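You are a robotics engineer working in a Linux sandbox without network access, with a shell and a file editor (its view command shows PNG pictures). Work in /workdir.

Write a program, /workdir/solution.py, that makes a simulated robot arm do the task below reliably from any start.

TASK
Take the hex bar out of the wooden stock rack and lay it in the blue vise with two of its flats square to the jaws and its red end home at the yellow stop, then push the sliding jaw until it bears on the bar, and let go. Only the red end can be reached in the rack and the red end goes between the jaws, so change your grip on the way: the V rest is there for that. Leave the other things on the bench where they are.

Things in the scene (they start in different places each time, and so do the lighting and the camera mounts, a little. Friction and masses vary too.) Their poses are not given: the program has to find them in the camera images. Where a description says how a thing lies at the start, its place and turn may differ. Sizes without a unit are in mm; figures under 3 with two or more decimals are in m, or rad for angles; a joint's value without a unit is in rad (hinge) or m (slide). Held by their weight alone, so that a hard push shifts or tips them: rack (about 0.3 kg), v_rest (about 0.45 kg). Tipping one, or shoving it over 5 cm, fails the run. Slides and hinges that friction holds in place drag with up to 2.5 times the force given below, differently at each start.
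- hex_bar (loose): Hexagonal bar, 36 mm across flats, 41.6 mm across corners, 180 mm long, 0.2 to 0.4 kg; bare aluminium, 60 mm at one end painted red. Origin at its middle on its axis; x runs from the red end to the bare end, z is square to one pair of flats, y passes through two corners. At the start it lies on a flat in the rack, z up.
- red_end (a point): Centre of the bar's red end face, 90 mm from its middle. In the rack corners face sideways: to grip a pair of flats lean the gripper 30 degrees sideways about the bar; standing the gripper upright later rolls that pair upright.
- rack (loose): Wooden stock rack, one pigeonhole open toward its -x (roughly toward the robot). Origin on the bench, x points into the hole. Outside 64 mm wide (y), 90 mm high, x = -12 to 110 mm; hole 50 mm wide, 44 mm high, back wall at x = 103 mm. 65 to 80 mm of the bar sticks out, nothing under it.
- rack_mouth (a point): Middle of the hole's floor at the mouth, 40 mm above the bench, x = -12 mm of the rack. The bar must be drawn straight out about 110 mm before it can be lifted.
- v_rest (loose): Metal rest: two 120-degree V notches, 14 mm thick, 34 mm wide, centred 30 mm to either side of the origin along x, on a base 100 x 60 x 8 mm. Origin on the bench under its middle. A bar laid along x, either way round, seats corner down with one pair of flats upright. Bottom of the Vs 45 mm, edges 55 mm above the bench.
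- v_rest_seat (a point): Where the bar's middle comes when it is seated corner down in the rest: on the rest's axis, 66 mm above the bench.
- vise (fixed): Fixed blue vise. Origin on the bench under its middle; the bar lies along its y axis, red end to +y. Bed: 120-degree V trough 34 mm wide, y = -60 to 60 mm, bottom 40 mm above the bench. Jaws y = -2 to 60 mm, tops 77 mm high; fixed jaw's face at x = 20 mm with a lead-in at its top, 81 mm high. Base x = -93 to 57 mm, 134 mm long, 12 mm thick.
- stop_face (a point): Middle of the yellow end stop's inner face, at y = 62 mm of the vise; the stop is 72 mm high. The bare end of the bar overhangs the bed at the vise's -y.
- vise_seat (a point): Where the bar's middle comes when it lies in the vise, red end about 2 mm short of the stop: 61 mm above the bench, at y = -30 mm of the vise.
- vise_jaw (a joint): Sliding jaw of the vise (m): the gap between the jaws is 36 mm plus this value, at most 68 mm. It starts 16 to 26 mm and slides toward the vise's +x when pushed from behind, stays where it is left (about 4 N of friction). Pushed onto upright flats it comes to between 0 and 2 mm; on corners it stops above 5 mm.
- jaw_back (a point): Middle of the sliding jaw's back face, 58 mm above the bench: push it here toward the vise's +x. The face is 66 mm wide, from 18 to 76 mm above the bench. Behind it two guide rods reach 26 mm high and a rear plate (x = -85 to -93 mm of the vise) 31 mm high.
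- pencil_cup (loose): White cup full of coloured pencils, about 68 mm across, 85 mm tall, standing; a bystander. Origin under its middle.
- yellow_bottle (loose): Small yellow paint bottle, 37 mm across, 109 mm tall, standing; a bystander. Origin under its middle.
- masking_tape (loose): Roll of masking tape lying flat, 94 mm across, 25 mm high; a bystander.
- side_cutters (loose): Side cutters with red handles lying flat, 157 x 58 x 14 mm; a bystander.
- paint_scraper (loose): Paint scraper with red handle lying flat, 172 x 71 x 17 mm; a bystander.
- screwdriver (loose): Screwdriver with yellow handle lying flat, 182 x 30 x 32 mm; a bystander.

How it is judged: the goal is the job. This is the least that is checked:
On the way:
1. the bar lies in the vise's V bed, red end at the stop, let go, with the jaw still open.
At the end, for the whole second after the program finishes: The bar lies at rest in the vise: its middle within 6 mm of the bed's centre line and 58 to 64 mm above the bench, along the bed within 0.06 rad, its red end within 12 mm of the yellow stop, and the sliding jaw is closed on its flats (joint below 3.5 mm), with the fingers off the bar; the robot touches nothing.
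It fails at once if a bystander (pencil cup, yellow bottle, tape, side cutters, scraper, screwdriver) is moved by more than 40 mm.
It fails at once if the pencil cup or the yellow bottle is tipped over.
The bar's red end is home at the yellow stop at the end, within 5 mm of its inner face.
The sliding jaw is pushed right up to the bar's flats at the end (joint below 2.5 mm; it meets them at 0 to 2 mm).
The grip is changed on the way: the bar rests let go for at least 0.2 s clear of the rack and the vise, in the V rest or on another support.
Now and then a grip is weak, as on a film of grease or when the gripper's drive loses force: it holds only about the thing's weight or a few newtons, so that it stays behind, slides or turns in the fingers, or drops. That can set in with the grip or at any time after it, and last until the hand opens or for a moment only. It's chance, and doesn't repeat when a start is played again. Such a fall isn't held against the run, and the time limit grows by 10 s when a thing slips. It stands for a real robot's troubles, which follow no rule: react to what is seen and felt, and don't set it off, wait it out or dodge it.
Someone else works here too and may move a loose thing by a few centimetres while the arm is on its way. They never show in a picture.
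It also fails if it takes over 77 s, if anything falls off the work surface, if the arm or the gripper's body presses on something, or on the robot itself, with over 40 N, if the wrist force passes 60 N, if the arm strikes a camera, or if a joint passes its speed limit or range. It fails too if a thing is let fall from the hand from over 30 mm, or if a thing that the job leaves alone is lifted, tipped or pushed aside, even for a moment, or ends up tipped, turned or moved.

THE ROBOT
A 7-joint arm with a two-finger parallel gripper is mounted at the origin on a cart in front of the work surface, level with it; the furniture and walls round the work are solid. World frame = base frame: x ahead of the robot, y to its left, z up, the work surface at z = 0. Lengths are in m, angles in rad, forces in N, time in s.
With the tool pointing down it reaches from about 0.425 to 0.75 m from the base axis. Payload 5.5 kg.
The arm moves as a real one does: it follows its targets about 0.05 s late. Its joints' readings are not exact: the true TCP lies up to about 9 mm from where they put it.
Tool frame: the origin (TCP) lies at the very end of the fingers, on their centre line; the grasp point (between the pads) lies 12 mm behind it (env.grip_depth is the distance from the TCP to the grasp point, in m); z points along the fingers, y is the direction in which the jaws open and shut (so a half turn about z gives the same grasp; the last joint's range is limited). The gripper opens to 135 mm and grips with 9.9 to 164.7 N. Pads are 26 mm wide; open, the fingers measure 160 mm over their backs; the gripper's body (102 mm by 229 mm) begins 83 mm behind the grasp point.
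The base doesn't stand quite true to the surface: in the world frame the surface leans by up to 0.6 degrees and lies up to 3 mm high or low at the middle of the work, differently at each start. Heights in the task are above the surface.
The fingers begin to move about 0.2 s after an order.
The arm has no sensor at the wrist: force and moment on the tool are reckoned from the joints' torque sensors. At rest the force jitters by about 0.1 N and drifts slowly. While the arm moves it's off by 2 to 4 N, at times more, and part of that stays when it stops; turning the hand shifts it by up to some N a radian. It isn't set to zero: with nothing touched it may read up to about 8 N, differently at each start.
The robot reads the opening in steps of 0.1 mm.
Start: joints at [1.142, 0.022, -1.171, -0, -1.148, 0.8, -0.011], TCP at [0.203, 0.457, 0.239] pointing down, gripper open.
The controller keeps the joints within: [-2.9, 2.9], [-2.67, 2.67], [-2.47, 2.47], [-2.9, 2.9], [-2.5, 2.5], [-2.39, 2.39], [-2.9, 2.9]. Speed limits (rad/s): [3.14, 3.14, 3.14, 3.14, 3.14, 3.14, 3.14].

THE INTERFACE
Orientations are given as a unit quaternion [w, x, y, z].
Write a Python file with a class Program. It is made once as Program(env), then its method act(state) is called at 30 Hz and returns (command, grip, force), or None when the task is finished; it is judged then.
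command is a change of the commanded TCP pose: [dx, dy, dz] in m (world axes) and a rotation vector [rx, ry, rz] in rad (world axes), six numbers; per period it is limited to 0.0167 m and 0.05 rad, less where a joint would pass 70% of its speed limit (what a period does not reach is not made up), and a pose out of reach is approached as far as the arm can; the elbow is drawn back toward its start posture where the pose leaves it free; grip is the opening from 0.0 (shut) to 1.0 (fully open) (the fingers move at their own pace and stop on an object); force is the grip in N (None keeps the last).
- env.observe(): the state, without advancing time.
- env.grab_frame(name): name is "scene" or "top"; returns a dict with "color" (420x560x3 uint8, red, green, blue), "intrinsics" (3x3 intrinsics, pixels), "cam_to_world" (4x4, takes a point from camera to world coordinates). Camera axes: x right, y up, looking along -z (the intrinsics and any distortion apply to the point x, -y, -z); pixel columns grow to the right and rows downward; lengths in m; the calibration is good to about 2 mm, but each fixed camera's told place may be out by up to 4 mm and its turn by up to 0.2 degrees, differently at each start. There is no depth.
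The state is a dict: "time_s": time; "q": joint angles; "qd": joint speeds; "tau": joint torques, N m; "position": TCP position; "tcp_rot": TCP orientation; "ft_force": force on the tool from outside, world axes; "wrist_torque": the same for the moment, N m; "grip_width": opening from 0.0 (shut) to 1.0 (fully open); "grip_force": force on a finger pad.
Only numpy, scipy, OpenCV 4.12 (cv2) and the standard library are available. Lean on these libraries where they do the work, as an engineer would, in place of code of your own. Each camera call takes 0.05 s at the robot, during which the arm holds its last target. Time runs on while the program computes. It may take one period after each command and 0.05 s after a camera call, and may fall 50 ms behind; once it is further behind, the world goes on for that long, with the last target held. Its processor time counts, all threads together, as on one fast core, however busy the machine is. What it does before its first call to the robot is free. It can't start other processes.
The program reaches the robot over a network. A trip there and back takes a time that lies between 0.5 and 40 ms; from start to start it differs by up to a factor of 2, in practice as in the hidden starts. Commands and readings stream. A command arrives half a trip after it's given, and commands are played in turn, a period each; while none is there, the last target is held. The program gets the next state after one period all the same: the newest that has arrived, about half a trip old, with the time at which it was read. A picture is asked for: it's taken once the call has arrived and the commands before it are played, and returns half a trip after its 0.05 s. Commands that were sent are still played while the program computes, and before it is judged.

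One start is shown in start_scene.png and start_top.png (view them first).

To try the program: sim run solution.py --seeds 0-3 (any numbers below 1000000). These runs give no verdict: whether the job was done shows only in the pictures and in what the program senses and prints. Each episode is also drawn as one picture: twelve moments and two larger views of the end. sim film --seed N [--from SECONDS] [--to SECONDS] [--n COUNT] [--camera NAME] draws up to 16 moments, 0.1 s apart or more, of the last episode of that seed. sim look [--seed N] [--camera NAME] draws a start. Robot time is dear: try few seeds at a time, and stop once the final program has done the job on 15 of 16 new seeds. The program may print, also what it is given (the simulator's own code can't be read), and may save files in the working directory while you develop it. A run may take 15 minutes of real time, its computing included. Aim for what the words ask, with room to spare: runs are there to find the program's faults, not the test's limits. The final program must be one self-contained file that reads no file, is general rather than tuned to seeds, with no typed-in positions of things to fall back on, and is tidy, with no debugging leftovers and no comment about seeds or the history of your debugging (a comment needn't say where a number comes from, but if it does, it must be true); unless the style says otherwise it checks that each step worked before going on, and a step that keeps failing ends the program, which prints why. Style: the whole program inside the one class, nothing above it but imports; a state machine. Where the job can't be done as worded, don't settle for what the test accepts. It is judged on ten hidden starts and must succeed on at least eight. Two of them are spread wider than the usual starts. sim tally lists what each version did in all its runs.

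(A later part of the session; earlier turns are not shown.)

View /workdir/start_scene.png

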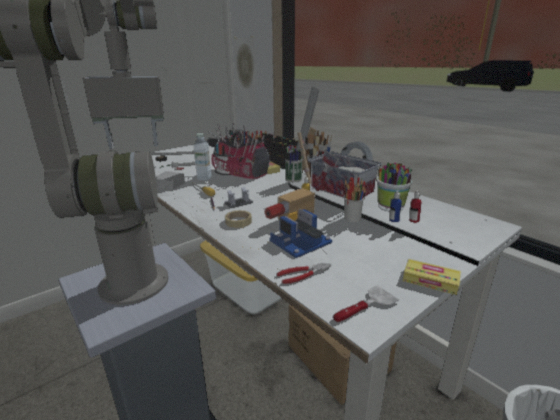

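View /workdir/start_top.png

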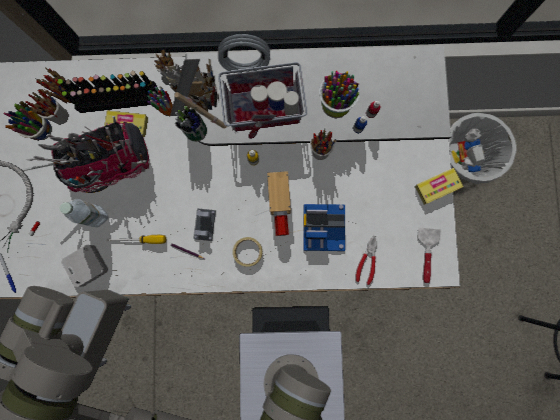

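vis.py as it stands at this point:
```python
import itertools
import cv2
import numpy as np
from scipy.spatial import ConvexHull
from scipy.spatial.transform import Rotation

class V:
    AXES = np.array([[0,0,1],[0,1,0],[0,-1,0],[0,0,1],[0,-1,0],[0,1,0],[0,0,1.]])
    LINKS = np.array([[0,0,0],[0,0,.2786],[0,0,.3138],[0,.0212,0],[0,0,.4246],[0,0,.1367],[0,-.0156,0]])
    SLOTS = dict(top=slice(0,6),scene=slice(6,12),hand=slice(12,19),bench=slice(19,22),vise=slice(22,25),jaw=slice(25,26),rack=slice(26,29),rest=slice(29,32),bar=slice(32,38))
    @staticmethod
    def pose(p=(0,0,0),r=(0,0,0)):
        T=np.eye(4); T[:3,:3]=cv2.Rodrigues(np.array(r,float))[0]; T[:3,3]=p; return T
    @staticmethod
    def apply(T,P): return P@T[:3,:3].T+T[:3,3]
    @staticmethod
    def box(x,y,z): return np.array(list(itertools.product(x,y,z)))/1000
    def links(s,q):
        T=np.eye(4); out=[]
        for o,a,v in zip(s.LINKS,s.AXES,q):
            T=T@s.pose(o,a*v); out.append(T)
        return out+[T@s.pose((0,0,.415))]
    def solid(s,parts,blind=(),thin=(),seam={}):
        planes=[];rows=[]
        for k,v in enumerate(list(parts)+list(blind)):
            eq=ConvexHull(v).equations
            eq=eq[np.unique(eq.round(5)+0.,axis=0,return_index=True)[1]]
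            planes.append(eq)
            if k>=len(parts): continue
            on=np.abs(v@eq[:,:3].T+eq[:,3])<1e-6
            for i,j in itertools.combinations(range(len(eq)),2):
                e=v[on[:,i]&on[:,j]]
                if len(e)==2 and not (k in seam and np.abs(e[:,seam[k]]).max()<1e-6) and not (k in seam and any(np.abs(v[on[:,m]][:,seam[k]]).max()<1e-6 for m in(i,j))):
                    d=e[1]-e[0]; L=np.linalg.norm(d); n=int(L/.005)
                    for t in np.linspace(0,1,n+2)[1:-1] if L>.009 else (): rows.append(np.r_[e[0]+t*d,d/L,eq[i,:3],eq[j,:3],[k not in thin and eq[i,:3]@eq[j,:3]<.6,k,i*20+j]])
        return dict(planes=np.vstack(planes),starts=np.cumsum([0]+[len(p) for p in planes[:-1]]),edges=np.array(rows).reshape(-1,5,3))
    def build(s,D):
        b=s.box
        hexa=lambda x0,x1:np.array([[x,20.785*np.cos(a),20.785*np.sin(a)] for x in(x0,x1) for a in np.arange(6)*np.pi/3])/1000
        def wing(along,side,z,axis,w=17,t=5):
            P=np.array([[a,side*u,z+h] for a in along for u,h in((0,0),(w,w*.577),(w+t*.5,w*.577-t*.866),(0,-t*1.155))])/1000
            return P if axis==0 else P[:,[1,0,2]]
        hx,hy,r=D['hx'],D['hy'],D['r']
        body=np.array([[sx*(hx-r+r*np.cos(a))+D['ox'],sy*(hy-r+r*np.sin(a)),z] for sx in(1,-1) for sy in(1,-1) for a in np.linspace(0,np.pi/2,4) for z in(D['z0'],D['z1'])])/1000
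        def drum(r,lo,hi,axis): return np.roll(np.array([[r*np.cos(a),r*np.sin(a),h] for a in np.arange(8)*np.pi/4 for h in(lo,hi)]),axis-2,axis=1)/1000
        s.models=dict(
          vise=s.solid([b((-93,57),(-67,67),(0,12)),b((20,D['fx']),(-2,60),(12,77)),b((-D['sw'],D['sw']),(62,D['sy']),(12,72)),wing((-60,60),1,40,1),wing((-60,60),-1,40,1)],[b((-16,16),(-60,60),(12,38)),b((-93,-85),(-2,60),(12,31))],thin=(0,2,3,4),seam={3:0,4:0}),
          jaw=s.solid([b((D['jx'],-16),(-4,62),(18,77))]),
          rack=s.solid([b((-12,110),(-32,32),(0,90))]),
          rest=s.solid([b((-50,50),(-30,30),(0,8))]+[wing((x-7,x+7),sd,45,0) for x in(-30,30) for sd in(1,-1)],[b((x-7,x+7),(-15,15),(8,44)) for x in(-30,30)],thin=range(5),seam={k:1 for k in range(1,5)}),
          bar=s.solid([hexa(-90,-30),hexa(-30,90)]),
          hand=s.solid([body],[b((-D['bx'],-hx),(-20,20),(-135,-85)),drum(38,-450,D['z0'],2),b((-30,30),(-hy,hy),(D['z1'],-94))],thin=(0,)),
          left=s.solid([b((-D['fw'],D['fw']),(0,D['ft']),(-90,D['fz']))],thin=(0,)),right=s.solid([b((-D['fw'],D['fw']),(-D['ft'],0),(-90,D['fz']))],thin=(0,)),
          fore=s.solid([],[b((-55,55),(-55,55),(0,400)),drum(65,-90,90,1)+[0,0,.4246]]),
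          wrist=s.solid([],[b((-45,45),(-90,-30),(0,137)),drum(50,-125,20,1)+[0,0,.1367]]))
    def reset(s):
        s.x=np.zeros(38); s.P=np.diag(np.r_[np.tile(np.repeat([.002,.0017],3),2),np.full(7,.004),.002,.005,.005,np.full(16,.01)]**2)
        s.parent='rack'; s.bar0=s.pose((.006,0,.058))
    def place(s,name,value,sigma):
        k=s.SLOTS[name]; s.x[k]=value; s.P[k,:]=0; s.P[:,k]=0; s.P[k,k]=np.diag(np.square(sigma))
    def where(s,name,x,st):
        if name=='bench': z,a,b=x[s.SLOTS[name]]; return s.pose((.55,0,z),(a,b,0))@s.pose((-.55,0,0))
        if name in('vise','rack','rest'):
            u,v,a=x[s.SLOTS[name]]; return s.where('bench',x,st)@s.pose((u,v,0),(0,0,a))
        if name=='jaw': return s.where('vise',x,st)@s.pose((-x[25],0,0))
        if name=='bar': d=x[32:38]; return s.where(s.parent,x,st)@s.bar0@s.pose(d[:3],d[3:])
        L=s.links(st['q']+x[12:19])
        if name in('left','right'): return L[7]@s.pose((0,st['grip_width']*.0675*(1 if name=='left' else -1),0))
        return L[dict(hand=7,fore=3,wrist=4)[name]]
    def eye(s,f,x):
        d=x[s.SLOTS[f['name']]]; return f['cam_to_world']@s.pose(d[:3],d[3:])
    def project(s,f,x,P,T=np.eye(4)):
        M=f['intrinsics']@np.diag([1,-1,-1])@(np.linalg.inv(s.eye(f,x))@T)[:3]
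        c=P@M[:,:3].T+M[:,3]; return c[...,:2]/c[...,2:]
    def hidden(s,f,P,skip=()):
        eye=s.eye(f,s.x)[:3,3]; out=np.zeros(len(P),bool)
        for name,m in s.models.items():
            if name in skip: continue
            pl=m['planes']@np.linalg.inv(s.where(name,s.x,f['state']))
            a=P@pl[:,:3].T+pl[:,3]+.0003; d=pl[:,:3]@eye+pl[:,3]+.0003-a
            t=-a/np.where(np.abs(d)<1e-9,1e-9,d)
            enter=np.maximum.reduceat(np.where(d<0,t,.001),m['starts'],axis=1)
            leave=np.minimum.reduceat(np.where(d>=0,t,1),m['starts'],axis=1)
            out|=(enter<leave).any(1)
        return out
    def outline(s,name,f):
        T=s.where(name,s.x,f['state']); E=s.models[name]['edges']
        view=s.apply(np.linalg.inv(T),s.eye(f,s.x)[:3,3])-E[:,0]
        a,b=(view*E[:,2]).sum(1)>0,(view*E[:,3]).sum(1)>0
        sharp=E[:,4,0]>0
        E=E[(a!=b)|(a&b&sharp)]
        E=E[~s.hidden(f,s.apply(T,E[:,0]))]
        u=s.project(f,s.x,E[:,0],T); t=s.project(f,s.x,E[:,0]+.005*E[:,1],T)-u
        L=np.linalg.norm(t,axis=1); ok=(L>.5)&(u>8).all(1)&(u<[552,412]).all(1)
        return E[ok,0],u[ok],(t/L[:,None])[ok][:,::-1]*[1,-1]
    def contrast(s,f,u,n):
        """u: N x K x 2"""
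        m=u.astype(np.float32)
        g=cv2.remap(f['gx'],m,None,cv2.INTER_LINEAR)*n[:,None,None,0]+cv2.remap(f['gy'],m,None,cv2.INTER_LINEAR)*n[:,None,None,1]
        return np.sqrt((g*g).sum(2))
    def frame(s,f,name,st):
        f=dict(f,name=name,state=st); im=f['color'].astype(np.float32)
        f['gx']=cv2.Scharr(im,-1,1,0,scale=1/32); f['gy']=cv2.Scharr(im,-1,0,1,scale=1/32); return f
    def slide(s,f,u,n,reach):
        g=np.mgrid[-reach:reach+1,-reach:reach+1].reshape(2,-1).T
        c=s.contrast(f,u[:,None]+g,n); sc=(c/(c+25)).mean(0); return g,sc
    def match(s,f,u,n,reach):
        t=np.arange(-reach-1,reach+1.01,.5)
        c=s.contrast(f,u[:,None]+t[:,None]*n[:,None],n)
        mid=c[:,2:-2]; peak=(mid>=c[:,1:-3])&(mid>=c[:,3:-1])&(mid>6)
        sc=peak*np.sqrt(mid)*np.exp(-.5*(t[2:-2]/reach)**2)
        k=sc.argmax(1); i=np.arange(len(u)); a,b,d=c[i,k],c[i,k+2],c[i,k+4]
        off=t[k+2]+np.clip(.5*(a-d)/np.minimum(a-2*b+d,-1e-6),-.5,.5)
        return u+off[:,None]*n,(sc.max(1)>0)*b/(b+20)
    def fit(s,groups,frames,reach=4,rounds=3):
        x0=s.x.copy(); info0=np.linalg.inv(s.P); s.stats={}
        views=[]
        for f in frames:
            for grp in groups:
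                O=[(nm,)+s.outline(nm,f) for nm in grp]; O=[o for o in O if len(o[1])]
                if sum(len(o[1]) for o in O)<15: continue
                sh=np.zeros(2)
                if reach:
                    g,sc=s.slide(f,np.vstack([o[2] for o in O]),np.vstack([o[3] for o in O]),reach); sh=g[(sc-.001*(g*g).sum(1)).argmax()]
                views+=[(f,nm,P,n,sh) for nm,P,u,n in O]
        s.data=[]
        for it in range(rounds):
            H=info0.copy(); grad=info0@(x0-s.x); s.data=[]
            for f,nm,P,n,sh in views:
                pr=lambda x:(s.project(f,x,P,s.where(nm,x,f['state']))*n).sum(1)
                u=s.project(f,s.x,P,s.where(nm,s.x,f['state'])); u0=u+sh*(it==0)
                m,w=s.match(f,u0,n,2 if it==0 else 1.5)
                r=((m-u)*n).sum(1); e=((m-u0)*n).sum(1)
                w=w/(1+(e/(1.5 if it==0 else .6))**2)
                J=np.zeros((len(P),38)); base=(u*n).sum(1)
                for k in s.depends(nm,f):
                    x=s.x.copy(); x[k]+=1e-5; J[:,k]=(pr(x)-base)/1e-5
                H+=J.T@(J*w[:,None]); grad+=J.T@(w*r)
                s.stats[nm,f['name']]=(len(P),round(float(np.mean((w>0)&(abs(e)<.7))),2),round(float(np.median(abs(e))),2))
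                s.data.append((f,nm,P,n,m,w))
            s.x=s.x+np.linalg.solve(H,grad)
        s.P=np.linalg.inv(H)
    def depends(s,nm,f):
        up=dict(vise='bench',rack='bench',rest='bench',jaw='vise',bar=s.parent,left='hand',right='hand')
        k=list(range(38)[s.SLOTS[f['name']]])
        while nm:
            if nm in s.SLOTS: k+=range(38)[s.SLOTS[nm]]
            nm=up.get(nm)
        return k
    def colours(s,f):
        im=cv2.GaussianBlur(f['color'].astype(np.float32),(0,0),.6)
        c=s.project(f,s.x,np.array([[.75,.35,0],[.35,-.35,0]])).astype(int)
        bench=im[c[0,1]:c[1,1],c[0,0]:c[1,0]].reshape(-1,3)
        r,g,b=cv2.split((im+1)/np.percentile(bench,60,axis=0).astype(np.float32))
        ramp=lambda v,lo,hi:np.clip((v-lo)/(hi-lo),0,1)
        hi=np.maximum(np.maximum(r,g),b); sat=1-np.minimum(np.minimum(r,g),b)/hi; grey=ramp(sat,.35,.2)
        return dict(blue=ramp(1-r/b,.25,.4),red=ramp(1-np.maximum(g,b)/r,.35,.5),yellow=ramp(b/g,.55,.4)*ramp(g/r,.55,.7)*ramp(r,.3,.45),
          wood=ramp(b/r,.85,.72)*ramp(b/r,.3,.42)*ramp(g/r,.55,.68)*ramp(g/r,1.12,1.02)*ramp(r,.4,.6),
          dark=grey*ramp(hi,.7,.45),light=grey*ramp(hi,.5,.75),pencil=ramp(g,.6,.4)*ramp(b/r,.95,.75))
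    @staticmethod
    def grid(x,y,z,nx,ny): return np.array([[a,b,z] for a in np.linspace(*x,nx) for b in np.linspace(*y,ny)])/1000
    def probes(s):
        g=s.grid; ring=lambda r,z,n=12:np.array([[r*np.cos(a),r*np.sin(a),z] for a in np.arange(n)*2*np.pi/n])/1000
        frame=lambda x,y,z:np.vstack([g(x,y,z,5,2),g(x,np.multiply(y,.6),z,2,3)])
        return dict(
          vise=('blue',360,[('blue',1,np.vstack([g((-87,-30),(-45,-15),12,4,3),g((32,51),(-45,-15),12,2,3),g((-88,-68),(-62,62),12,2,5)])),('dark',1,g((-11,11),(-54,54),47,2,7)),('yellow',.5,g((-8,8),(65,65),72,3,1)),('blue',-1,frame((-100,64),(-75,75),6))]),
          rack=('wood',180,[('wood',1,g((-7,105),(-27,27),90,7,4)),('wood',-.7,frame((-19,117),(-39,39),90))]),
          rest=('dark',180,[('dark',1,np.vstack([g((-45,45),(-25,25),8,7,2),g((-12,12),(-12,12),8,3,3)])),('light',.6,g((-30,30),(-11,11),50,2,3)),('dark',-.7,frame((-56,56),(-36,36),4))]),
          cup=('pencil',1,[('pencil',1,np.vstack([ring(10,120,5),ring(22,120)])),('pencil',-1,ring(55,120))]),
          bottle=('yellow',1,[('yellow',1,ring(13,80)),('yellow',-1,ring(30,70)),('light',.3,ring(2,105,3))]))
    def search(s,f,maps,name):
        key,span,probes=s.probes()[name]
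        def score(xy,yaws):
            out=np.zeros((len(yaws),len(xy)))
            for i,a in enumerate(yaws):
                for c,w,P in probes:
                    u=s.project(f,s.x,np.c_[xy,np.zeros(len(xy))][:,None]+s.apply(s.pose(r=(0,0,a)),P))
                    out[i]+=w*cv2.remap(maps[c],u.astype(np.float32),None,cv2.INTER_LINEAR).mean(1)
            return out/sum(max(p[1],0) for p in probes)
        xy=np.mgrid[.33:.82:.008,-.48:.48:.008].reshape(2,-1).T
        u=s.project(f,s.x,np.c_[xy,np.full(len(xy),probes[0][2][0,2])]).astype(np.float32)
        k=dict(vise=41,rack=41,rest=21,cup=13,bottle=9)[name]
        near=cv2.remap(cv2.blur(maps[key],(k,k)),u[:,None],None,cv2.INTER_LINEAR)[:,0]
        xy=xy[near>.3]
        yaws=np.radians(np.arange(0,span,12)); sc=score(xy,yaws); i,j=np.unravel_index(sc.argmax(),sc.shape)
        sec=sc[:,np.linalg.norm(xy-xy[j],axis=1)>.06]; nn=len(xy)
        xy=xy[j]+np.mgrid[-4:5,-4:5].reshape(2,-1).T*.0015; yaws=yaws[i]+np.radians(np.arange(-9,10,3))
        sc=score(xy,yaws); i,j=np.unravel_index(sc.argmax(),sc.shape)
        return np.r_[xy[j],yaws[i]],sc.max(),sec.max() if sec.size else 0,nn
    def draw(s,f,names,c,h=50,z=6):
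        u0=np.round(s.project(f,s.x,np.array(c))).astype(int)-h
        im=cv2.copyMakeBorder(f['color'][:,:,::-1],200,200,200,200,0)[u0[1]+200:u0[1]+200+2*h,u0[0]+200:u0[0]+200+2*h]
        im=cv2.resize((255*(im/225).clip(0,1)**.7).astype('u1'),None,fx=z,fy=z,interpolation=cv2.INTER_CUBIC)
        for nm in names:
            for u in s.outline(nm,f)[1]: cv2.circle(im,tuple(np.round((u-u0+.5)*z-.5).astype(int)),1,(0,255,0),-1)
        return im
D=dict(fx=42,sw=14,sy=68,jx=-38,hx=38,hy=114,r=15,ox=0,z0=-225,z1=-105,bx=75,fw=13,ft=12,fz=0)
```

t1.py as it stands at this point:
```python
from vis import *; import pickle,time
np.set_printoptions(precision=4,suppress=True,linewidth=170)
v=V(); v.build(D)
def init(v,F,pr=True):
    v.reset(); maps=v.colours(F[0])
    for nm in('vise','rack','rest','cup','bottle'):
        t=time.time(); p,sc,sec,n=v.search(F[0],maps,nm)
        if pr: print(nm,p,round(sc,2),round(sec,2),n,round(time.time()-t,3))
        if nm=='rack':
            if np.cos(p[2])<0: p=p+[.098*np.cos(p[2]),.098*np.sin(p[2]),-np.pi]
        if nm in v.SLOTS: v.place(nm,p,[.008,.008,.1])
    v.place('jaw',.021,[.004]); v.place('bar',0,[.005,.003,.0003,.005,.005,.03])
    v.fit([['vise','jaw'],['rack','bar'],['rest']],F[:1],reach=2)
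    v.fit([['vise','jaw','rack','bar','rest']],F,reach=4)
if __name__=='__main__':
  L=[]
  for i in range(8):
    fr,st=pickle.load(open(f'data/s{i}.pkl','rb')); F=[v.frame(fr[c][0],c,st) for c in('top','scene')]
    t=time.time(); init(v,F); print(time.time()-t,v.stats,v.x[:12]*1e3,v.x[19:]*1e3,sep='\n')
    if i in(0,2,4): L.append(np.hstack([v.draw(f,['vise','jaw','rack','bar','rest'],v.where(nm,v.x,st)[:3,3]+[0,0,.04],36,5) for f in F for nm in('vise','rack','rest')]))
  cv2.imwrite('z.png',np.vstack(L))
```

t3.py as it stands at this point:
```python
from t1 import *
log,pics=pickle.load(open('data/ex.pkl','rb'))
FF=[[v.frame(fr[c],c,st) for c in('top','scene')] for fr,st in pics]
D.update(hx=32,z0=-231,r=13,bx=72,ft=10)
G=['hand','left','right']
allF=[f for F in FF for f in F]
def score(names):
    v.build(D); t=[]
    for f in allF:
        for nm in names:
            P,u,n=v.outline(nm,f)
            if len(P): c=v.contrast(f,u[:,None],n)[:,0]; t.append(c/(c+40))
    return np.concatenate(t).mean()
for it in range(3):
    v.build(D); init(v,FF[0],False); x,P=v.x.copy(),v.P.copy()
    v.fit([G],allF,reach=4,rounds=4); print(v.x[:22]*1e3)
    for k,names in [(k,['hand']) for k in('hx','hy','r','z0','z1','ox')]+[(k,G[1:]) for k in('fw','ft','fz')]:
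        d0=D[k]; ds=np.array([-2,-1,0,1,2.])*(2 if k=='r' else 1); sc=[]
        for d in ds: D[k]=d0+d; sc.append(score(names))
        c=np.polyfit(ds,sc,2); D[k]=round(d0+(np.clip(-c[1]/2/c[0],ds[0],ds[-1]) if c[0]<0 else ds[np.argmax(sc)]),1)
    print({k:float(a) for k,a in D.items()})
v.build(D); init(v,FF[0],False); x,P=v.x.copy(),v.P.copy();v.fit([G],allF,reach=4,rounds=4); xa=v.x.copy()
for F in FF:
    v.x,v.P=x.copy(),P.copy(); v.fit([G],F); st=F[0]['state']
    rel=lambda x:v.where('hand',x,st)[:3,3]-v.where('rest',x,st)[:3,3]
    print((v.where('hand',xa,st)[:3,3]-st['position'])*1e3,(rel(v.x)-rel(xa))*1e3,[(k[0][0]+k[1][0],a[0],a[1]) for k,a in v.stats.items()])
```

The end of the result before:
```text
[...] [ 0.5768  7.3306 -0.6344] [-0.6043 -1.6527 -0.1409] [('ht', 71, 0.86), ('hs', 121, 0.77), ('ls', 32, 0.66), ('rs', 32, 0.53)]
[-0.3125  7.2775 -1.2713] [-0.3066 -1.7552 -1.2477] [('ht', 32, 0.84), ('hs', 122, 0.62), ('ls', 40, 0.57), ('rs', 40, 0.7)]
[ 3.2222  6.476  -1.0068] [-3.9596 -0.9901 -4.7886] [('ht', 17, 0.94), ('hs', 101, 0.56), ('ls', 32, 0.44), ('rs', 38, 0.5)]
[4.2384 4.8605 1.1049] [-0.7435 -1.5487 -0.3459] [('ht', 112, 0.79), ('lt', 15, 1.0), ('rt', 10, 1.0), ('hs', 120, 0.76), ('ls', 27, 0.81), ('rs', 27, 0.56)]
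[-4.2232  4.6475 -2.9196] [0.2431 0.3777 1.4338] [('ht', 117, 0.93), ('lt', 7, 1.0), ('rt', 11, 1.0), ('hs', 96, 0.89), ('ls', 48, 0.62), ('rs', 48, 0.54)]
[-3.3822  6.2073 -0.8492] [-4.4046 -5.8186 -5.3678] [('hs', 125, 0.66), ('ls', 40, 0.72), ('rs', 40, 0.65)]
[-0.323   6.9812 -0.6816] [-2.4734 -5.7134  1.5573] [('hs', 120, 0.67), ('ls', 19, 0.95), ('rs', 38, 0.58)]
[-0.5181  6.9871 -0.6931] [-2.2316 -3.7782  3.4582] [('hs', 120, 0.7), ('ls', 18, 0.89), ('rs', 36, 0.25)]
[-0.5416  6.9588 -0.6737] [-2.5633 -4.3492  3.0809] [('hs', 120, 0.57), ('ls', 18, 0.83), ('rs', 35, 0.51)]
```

```bash
cd /workdir; python3 - <<'E'
s=open('vis.py').read()
a=s.index("                views+=[(f,nm"); b=s.index("            s.x=s.x+np.linalg.solve")
s=s[:a]+'''                views.append((f,[o[:2] for o in O],np.vstack([o[3] for o in O]),sh))
        for it in range(rounds):
            H=info0.copy(); grad=info0@(x0-s.x); s.data=[]
            for f,O,n,sh in views:
                pr=lambda x:np.vstack([s.project(f,x,P,s.where(nm,x,f['state'])) for nm,P in O])
                u=pr(s.x); u0=u+sh*(it==0)
                m,w=s.match(f,u0,n,2 if it==0 else 1.5)
                r=((m-u)*n).sum(1); e=((m-u0)*n).sum(1)
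                w=w/(1+(e/(1.5 if it==0 else .6))**2)
                J=np.zeros((len(u),38))
                for k in set(sum([s.depends(nm,f) for nm,P in O],[])):
                    x=s.x.copy(); x[k]+=1e-5; J[:,k]=((pr(x)-u)*n).sum(1)/1e-5
                N=np.c_[.2*n,.02*((u-u.mean(0))*n).sum(1)]
                WJ=J*w[:,None]; WN=N*w[:,None]
                WJ-=WN@np.linalg.solve(N.T@WN+np.eye(3),N.T@WJ)
                H+=J.T@WJ; grad+=WJ.T@r
                s.stats[O[0][0],f['name']]=(len(u),round(float(np.mean((w>0)&(abs(e)<.7))),2),round(float(np.median(abs(e))),2))
                s.data.append((f,O,u,n,m,w))
'''+s[b:]
open('vis.py','w').write(s)
s=open('t1.py').read()
s=s.replace("v.fit([['vise','jaw','rack','bar','rest']],F,reach=4)","v.fit([['vise','jaw'],['rack','bar'],['rest']],F,reach=4)").replace("F[:1],reach=2)","F[:1],reach=2); v.P[22:,22:]+=np.diag(np.diag(v.P)[22:])*0")
open('t1.py','w').write(s)
s=open('t3.py').read()
s=s.replace("D.update(hx=32,z0=-231,r=13,bx=72,ft=10)","D.update(hx=34.4,z0=-233,z1=-111,r=13.5,bx=72,ft=13)")
s=s.replace("for F in FF:\n    v.x,v.P=x.copy(),P.copy(); v.fit([G],F)","v.x,v.P=x.copy(),P.copy()\nfor F in [FF[i] for i in (0,7,8,2,3,4,5,9,10,11,12,13,14,15,16,17,18,19)]:\n    v.fit([G],F)")
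s+='''
L=[]
v.x=xa
for i in (0,4,5,6,7,8,11,13):
    F=FF[i]; c=F[0]['state']['position']+[0,0,.11]
    L+=[v.draw(f,['hand','left','right'],c,55,4) for f in F]
cv2.imwrite('z.png',np.vstack([np.hstack(L[i:i+4]) for i in range(0,16,4)]))
'''
open('t3.py','w').write(s)
E
export OMP_NUM_THREADS=1;  python3 t3.py; python3 - <<'E'
from t1 import *
for i in range(8):
    fr,st=pickle.load(open(f'data/s{i}.pkl','rb')); F=[v.frame(fr[c][0],c,st) for c in('top','scene')]
    init(v,F,False); print([a[1] for a in v.stats.values()],v.x[[19,20,21,25]]*1e3,np.sqrt(np.diag(v.P))[19:22]*1e3)
E
```

View /workdir/z.png

```text
[ 0.4658 -1.9627 -1.204  -0.8892 -0.6878  0.4777  1.8418  0.3512  0.3903 -1.2235 -1.7302 -0.6165  3.602   1.6134  0.9658  9.5618 -0.7024  0.2507  1.2356 -1.1431  8.8864
  0.1121]
{'fx': 42.0, 'sw': 14.0, 'sy': 68.0, 'jx': -38.0, 'hx': 34.5, 'hy': 114.5, 'r': 13.8, 'ox': 0.0, 'z0': -233.6, 'z1': -111.1, 'bx': 72.0, 'fw': 12.7, 'ft': 13.6, 'fz': -0.9}
[ 0.6719 -1.8567 -1.0037 -0.9351 -0.5818  0.4547  1.9365  0.3866  0.7188 -1.0444 -1.5859 -0.7625  3.7368  1.7342  0.9055  9.514  -0.6362  0.3201  1.6526 -0.8628  9.0937
  0.0641]
{'fx': 42.0, 'sw': 14.0, 'sy': 68.0, 'jx': -38.0, 'hx': 34.4, 'hy': 114.7, 'r': 13.9, 'ox': -0.0, 'z0': -234.0, 'z1': -111.4, 'bx': 72.0, 'fw': 12.5, 'ft': 13.9, 'fz': -1.1}
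[ 0.7486 -1.8655 -0.7891 -0.9237 -0.5419  0.4287  1.9754  0.437   0.8886 -1.0156 -1.5238 -0.7926  3.8265  1.8342  0.7091  9.4819 -0.678   0.1777  1.8915 -0.7676  9.1204
  0.0417]
{'fx': 42.0, 'sw': 14.0, 'sy': 68.0, 'jx': -38.0, 'hx': 34.4, 'hy': 114.7, 'r': 13.9, 'ox': -0.0, 'z0': -234.2, 'z1': -111.6, 'bx': 72.0, 'fw': 12.4, 'ft': 14.0, 'fz': -1.3}
[-6.225   2.3685 -0.8455] [ 0.5965 -0.0686 -3.5841] [('ht', 95, 0.91), ('hs', 184, 0.78)]
[-1.9255  5.658  -2.9249] [ 0.4895 -0.9906 -1.1708] [('ht', 107, 0.99), ('hs', 188, 0.66)]
[-2.4227  4.8195 -2.4609] [ 0.1352 -1.0437 -0.5303] [('ht', 91, 0.91), ('hs', 188, 0.78)]
[ 0.1568  6.8382 -0.779 ] [-0.7517 -1.0806 -1.1542] [('hs', 192, 0.59)]
[ 0.1443  6.8402 -0.7873] [-0.6714 -0.8696 -1.0089] [('hs', 174, 0.56)]
[ 0.1433  6.8326 -0.7841] [-0.6525 -0.8528 -1.018 ] [('hs', 201, 0.66)]
[ 0.1483  6.8353 -0.7758] [-0.6152 -0.7473 -0.9574] [('hs', 135, 0.72)]
[ 0.4271  6.2871 -0.544 ] [-0.5216 -0.5508 -0.7897] [('ht', 15, 0.87), ('hs', 191, 0.64)]
[-0.0353  6.2107 -0.922 ] [-0.3899 -0.2752 -0.5405] [('ht', 49, 0.69), ('hs', 195, 0.81)]
[ 0.3884  7.2282 -0.8192] [-0.2337 -0.1647 -0.9936] [('ht', 70, 0.86), ('hs', 183, 0.67)]
[-0.4336  7.1808 -1.2948] [-0.1966 -0.201  -0.9554] [('ht', 32, 0.84), ('hs', 200, 0.56)]
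[ 3.0258  6.4517 -1.0763] [-0.3511  0.0283 -0.835 ] [('ht', 16, 1.0), ('hs', 168, 0.68)]
[4.0874 4.9309 1.0028] [-0.0941  0.1722 -0.8572] [('ht', 136, 0.82), ('hs', 170, 0.74)]
[-4.2337  4.4595 -2.9032] [ 0.2486 -0.3668 -0.3467] [('ht', 136, 0.94), ('hs', 188, 0.67)]
[-3.479   6.0198 -0.9461] [ 0.0266 -0.4049 -0.6282] [('hs', 204, 0.65)]
[-0.5084  6.8463 -0.8067] [-0.1598 -0.2737 -0.5744] [('hs', 176, 0.55)]
[-0.737   6.851  -0.8078] [-0.2076 -0.2461 -0.4553] [('hs', 173, 0.51)]
[-0.7658  6.8241 -0.7866] [-0.2271 -0.2082 -0.366 ] [('hs', 172, 0.56)]
[0.72, 0.9, 0.99, 0.61, 0.82, 0.73] [ 0.7226  2.2116  1.5636 20.9514] [1.6939 2.7857 3.5159]
[0.67, 0.93, 0.91, 0.61, 0.71, 0.71] [-0.2138  2.0019  7.2757 21.3842] [1.718  3.1157 3.7701]
[0.84, 0.86, 0.87, 0.59, 0.78, 0.83] [-0.5938  8.8464 -0.0818 23.1806] [1.7126 2.5983 3.6981]
[0.71, 0.97, 0.95, 0.56, 0.82, 0.76] [-0.3295 -1.7467 -2.077  23.6053] [1.7096 3.0214 3.5822]
[0.74, 0.92, 0.93, 0.44, 0.87, 0.67] [ 0.7247  0.3194  3.0526 24.4135] [1.7053 2.5395 3.4912]
[0.7, 0.98, 0.97, 0.48, 0.75, 0.74] [-0.5084  4.0552 -0.3388 22.9128] [1.694  2.8779 3.5909]
[0.74, 0.93, 0.95, 0.56, 0.85, 0.68] [ 1.4928  0.6356  4.7248 24.6333] [1.705  3.186  3.5825]
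[0.72, 0.87, 0.99, 0.63, 0.84, 0.71] [-0.0372  9.3142 -0.7539 24.4695] [1.6937 2.7512 3.5116]
```

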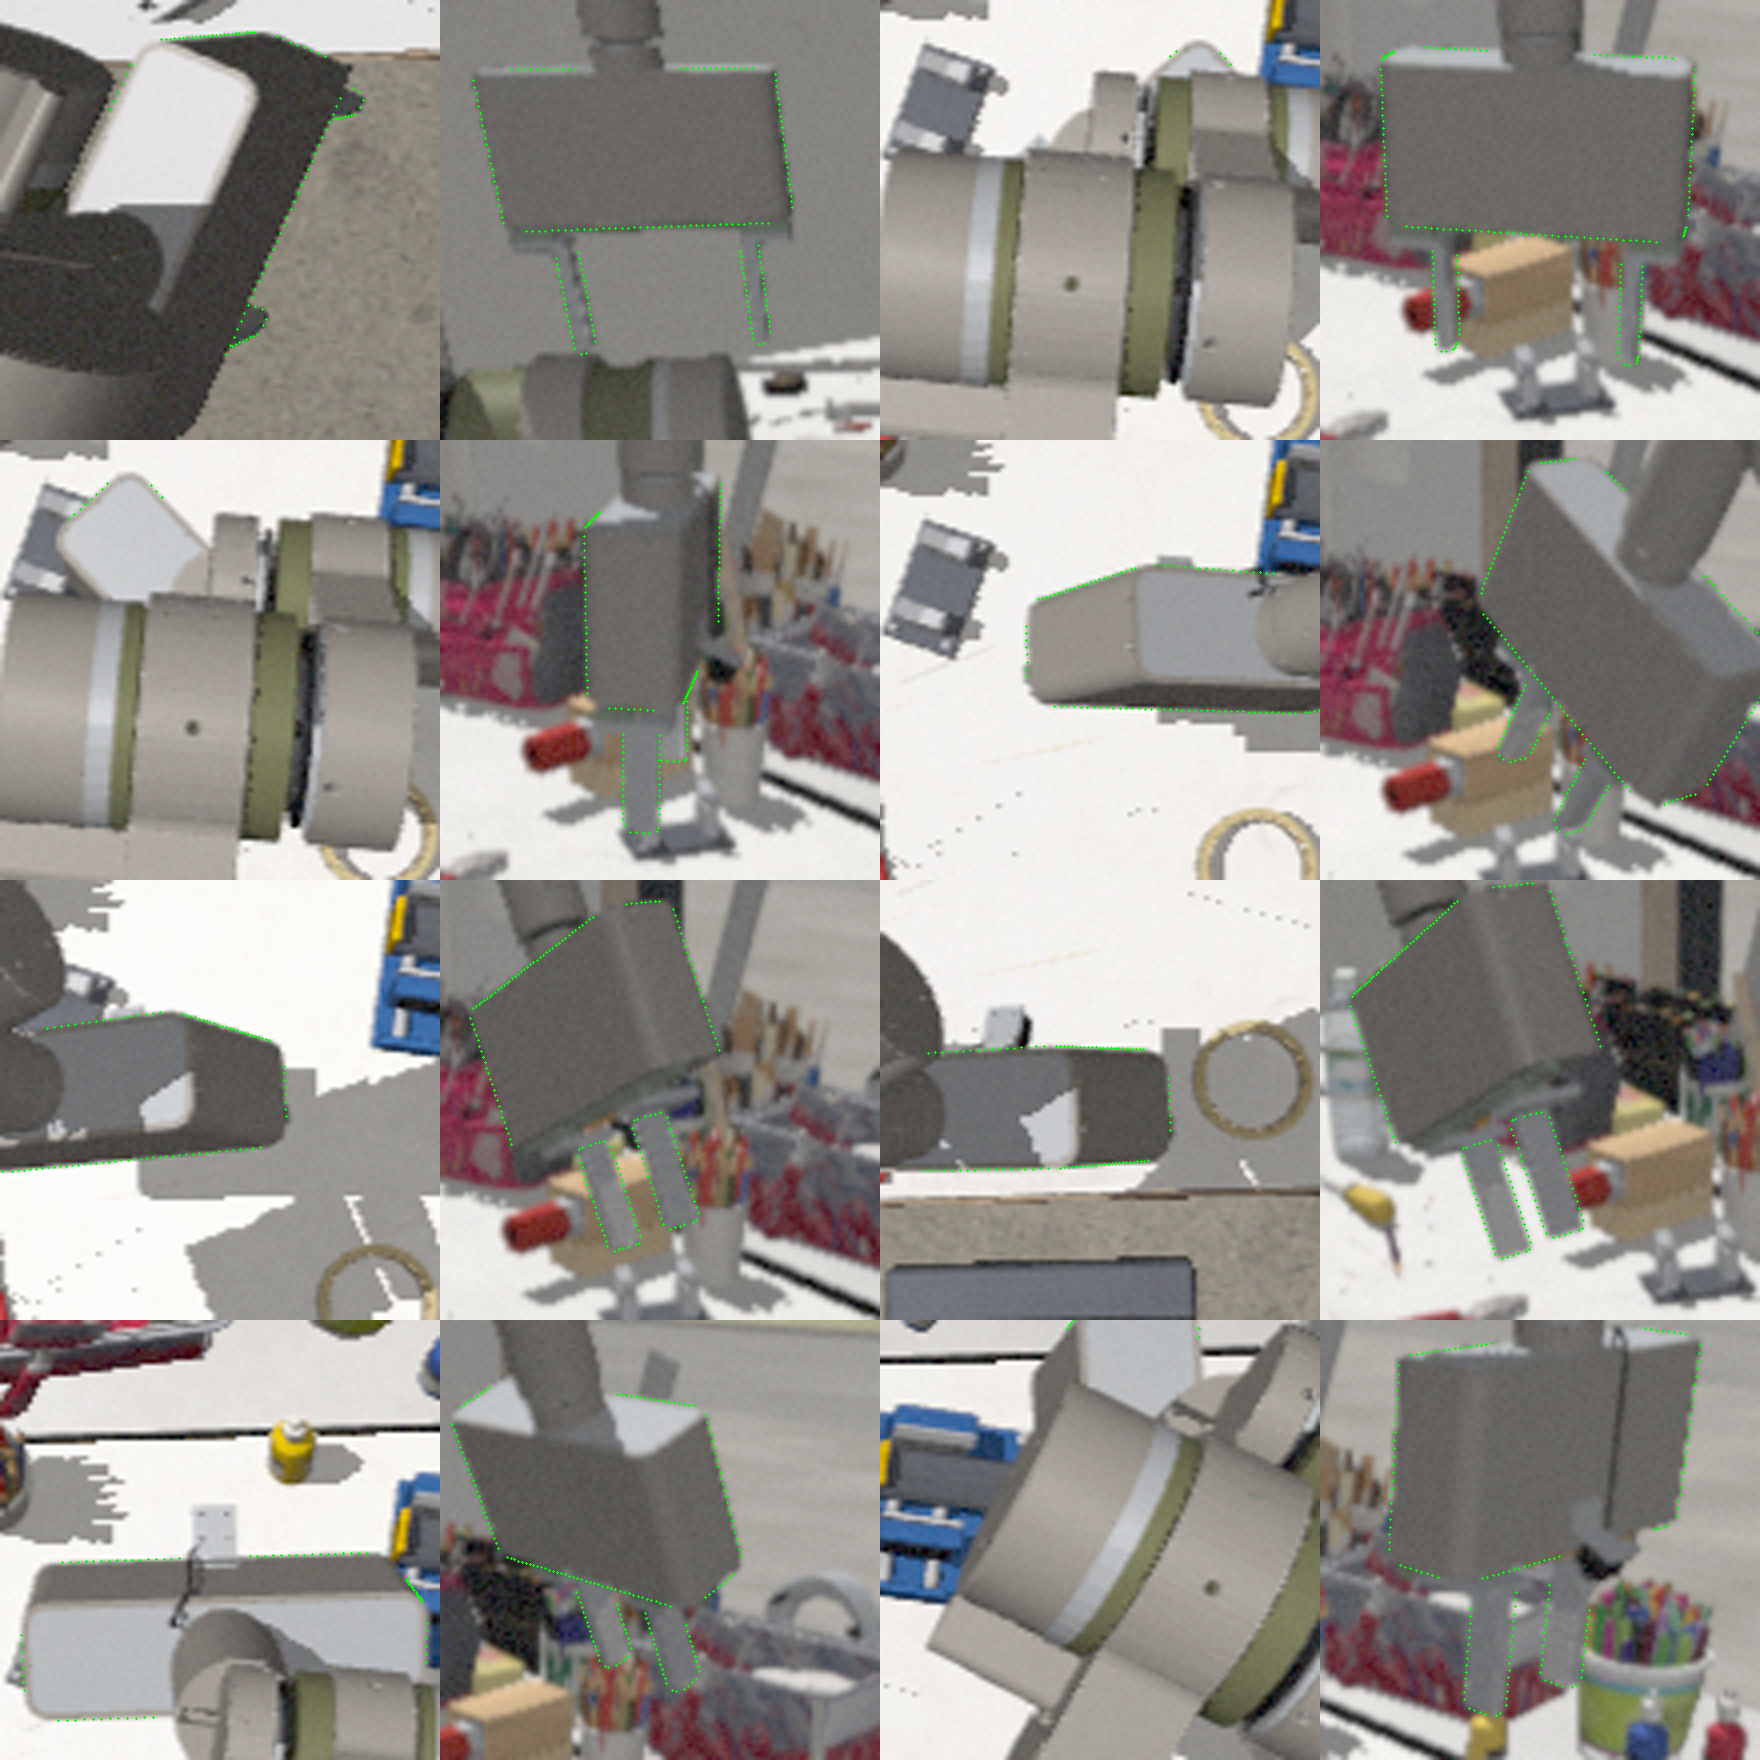

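```bash
cd /workdir; sed -i "s/^D=dict.*/D=dict(fx=42,sw=14,sy=68,jx=-38,hx=34.4,hy=114.5,r=13.8,ox=0,z0=-233,z1=-110.5,bx=70,fw=13,ft=12,fz=0)/" vis.py
cat > t4.py <<'E'
from t1 import *
L=[]
for i in (0,2,4,7):
    fr,st=pickle.load(open(f'data/s{i}.pkl','rb')); F=[v.frame(dict(fr[c][0],color=np.mean([f['color'] for f in fr[c]],0)),c,st) for c in('top','scene')]
    v.reset(); init(v,F,False)
    L+=[v.draw(f,['vise','jaw'],v.where('vise',v.x,st)[:3,3]+[-.015,0,.03],36,10) for f in F]
cv2.imwrite('z.png',np.vstack([np.hstack(L[i:i+2]) for i in (2,4,6)]))
E
python3 t4.py
```

View /workdir/z.png

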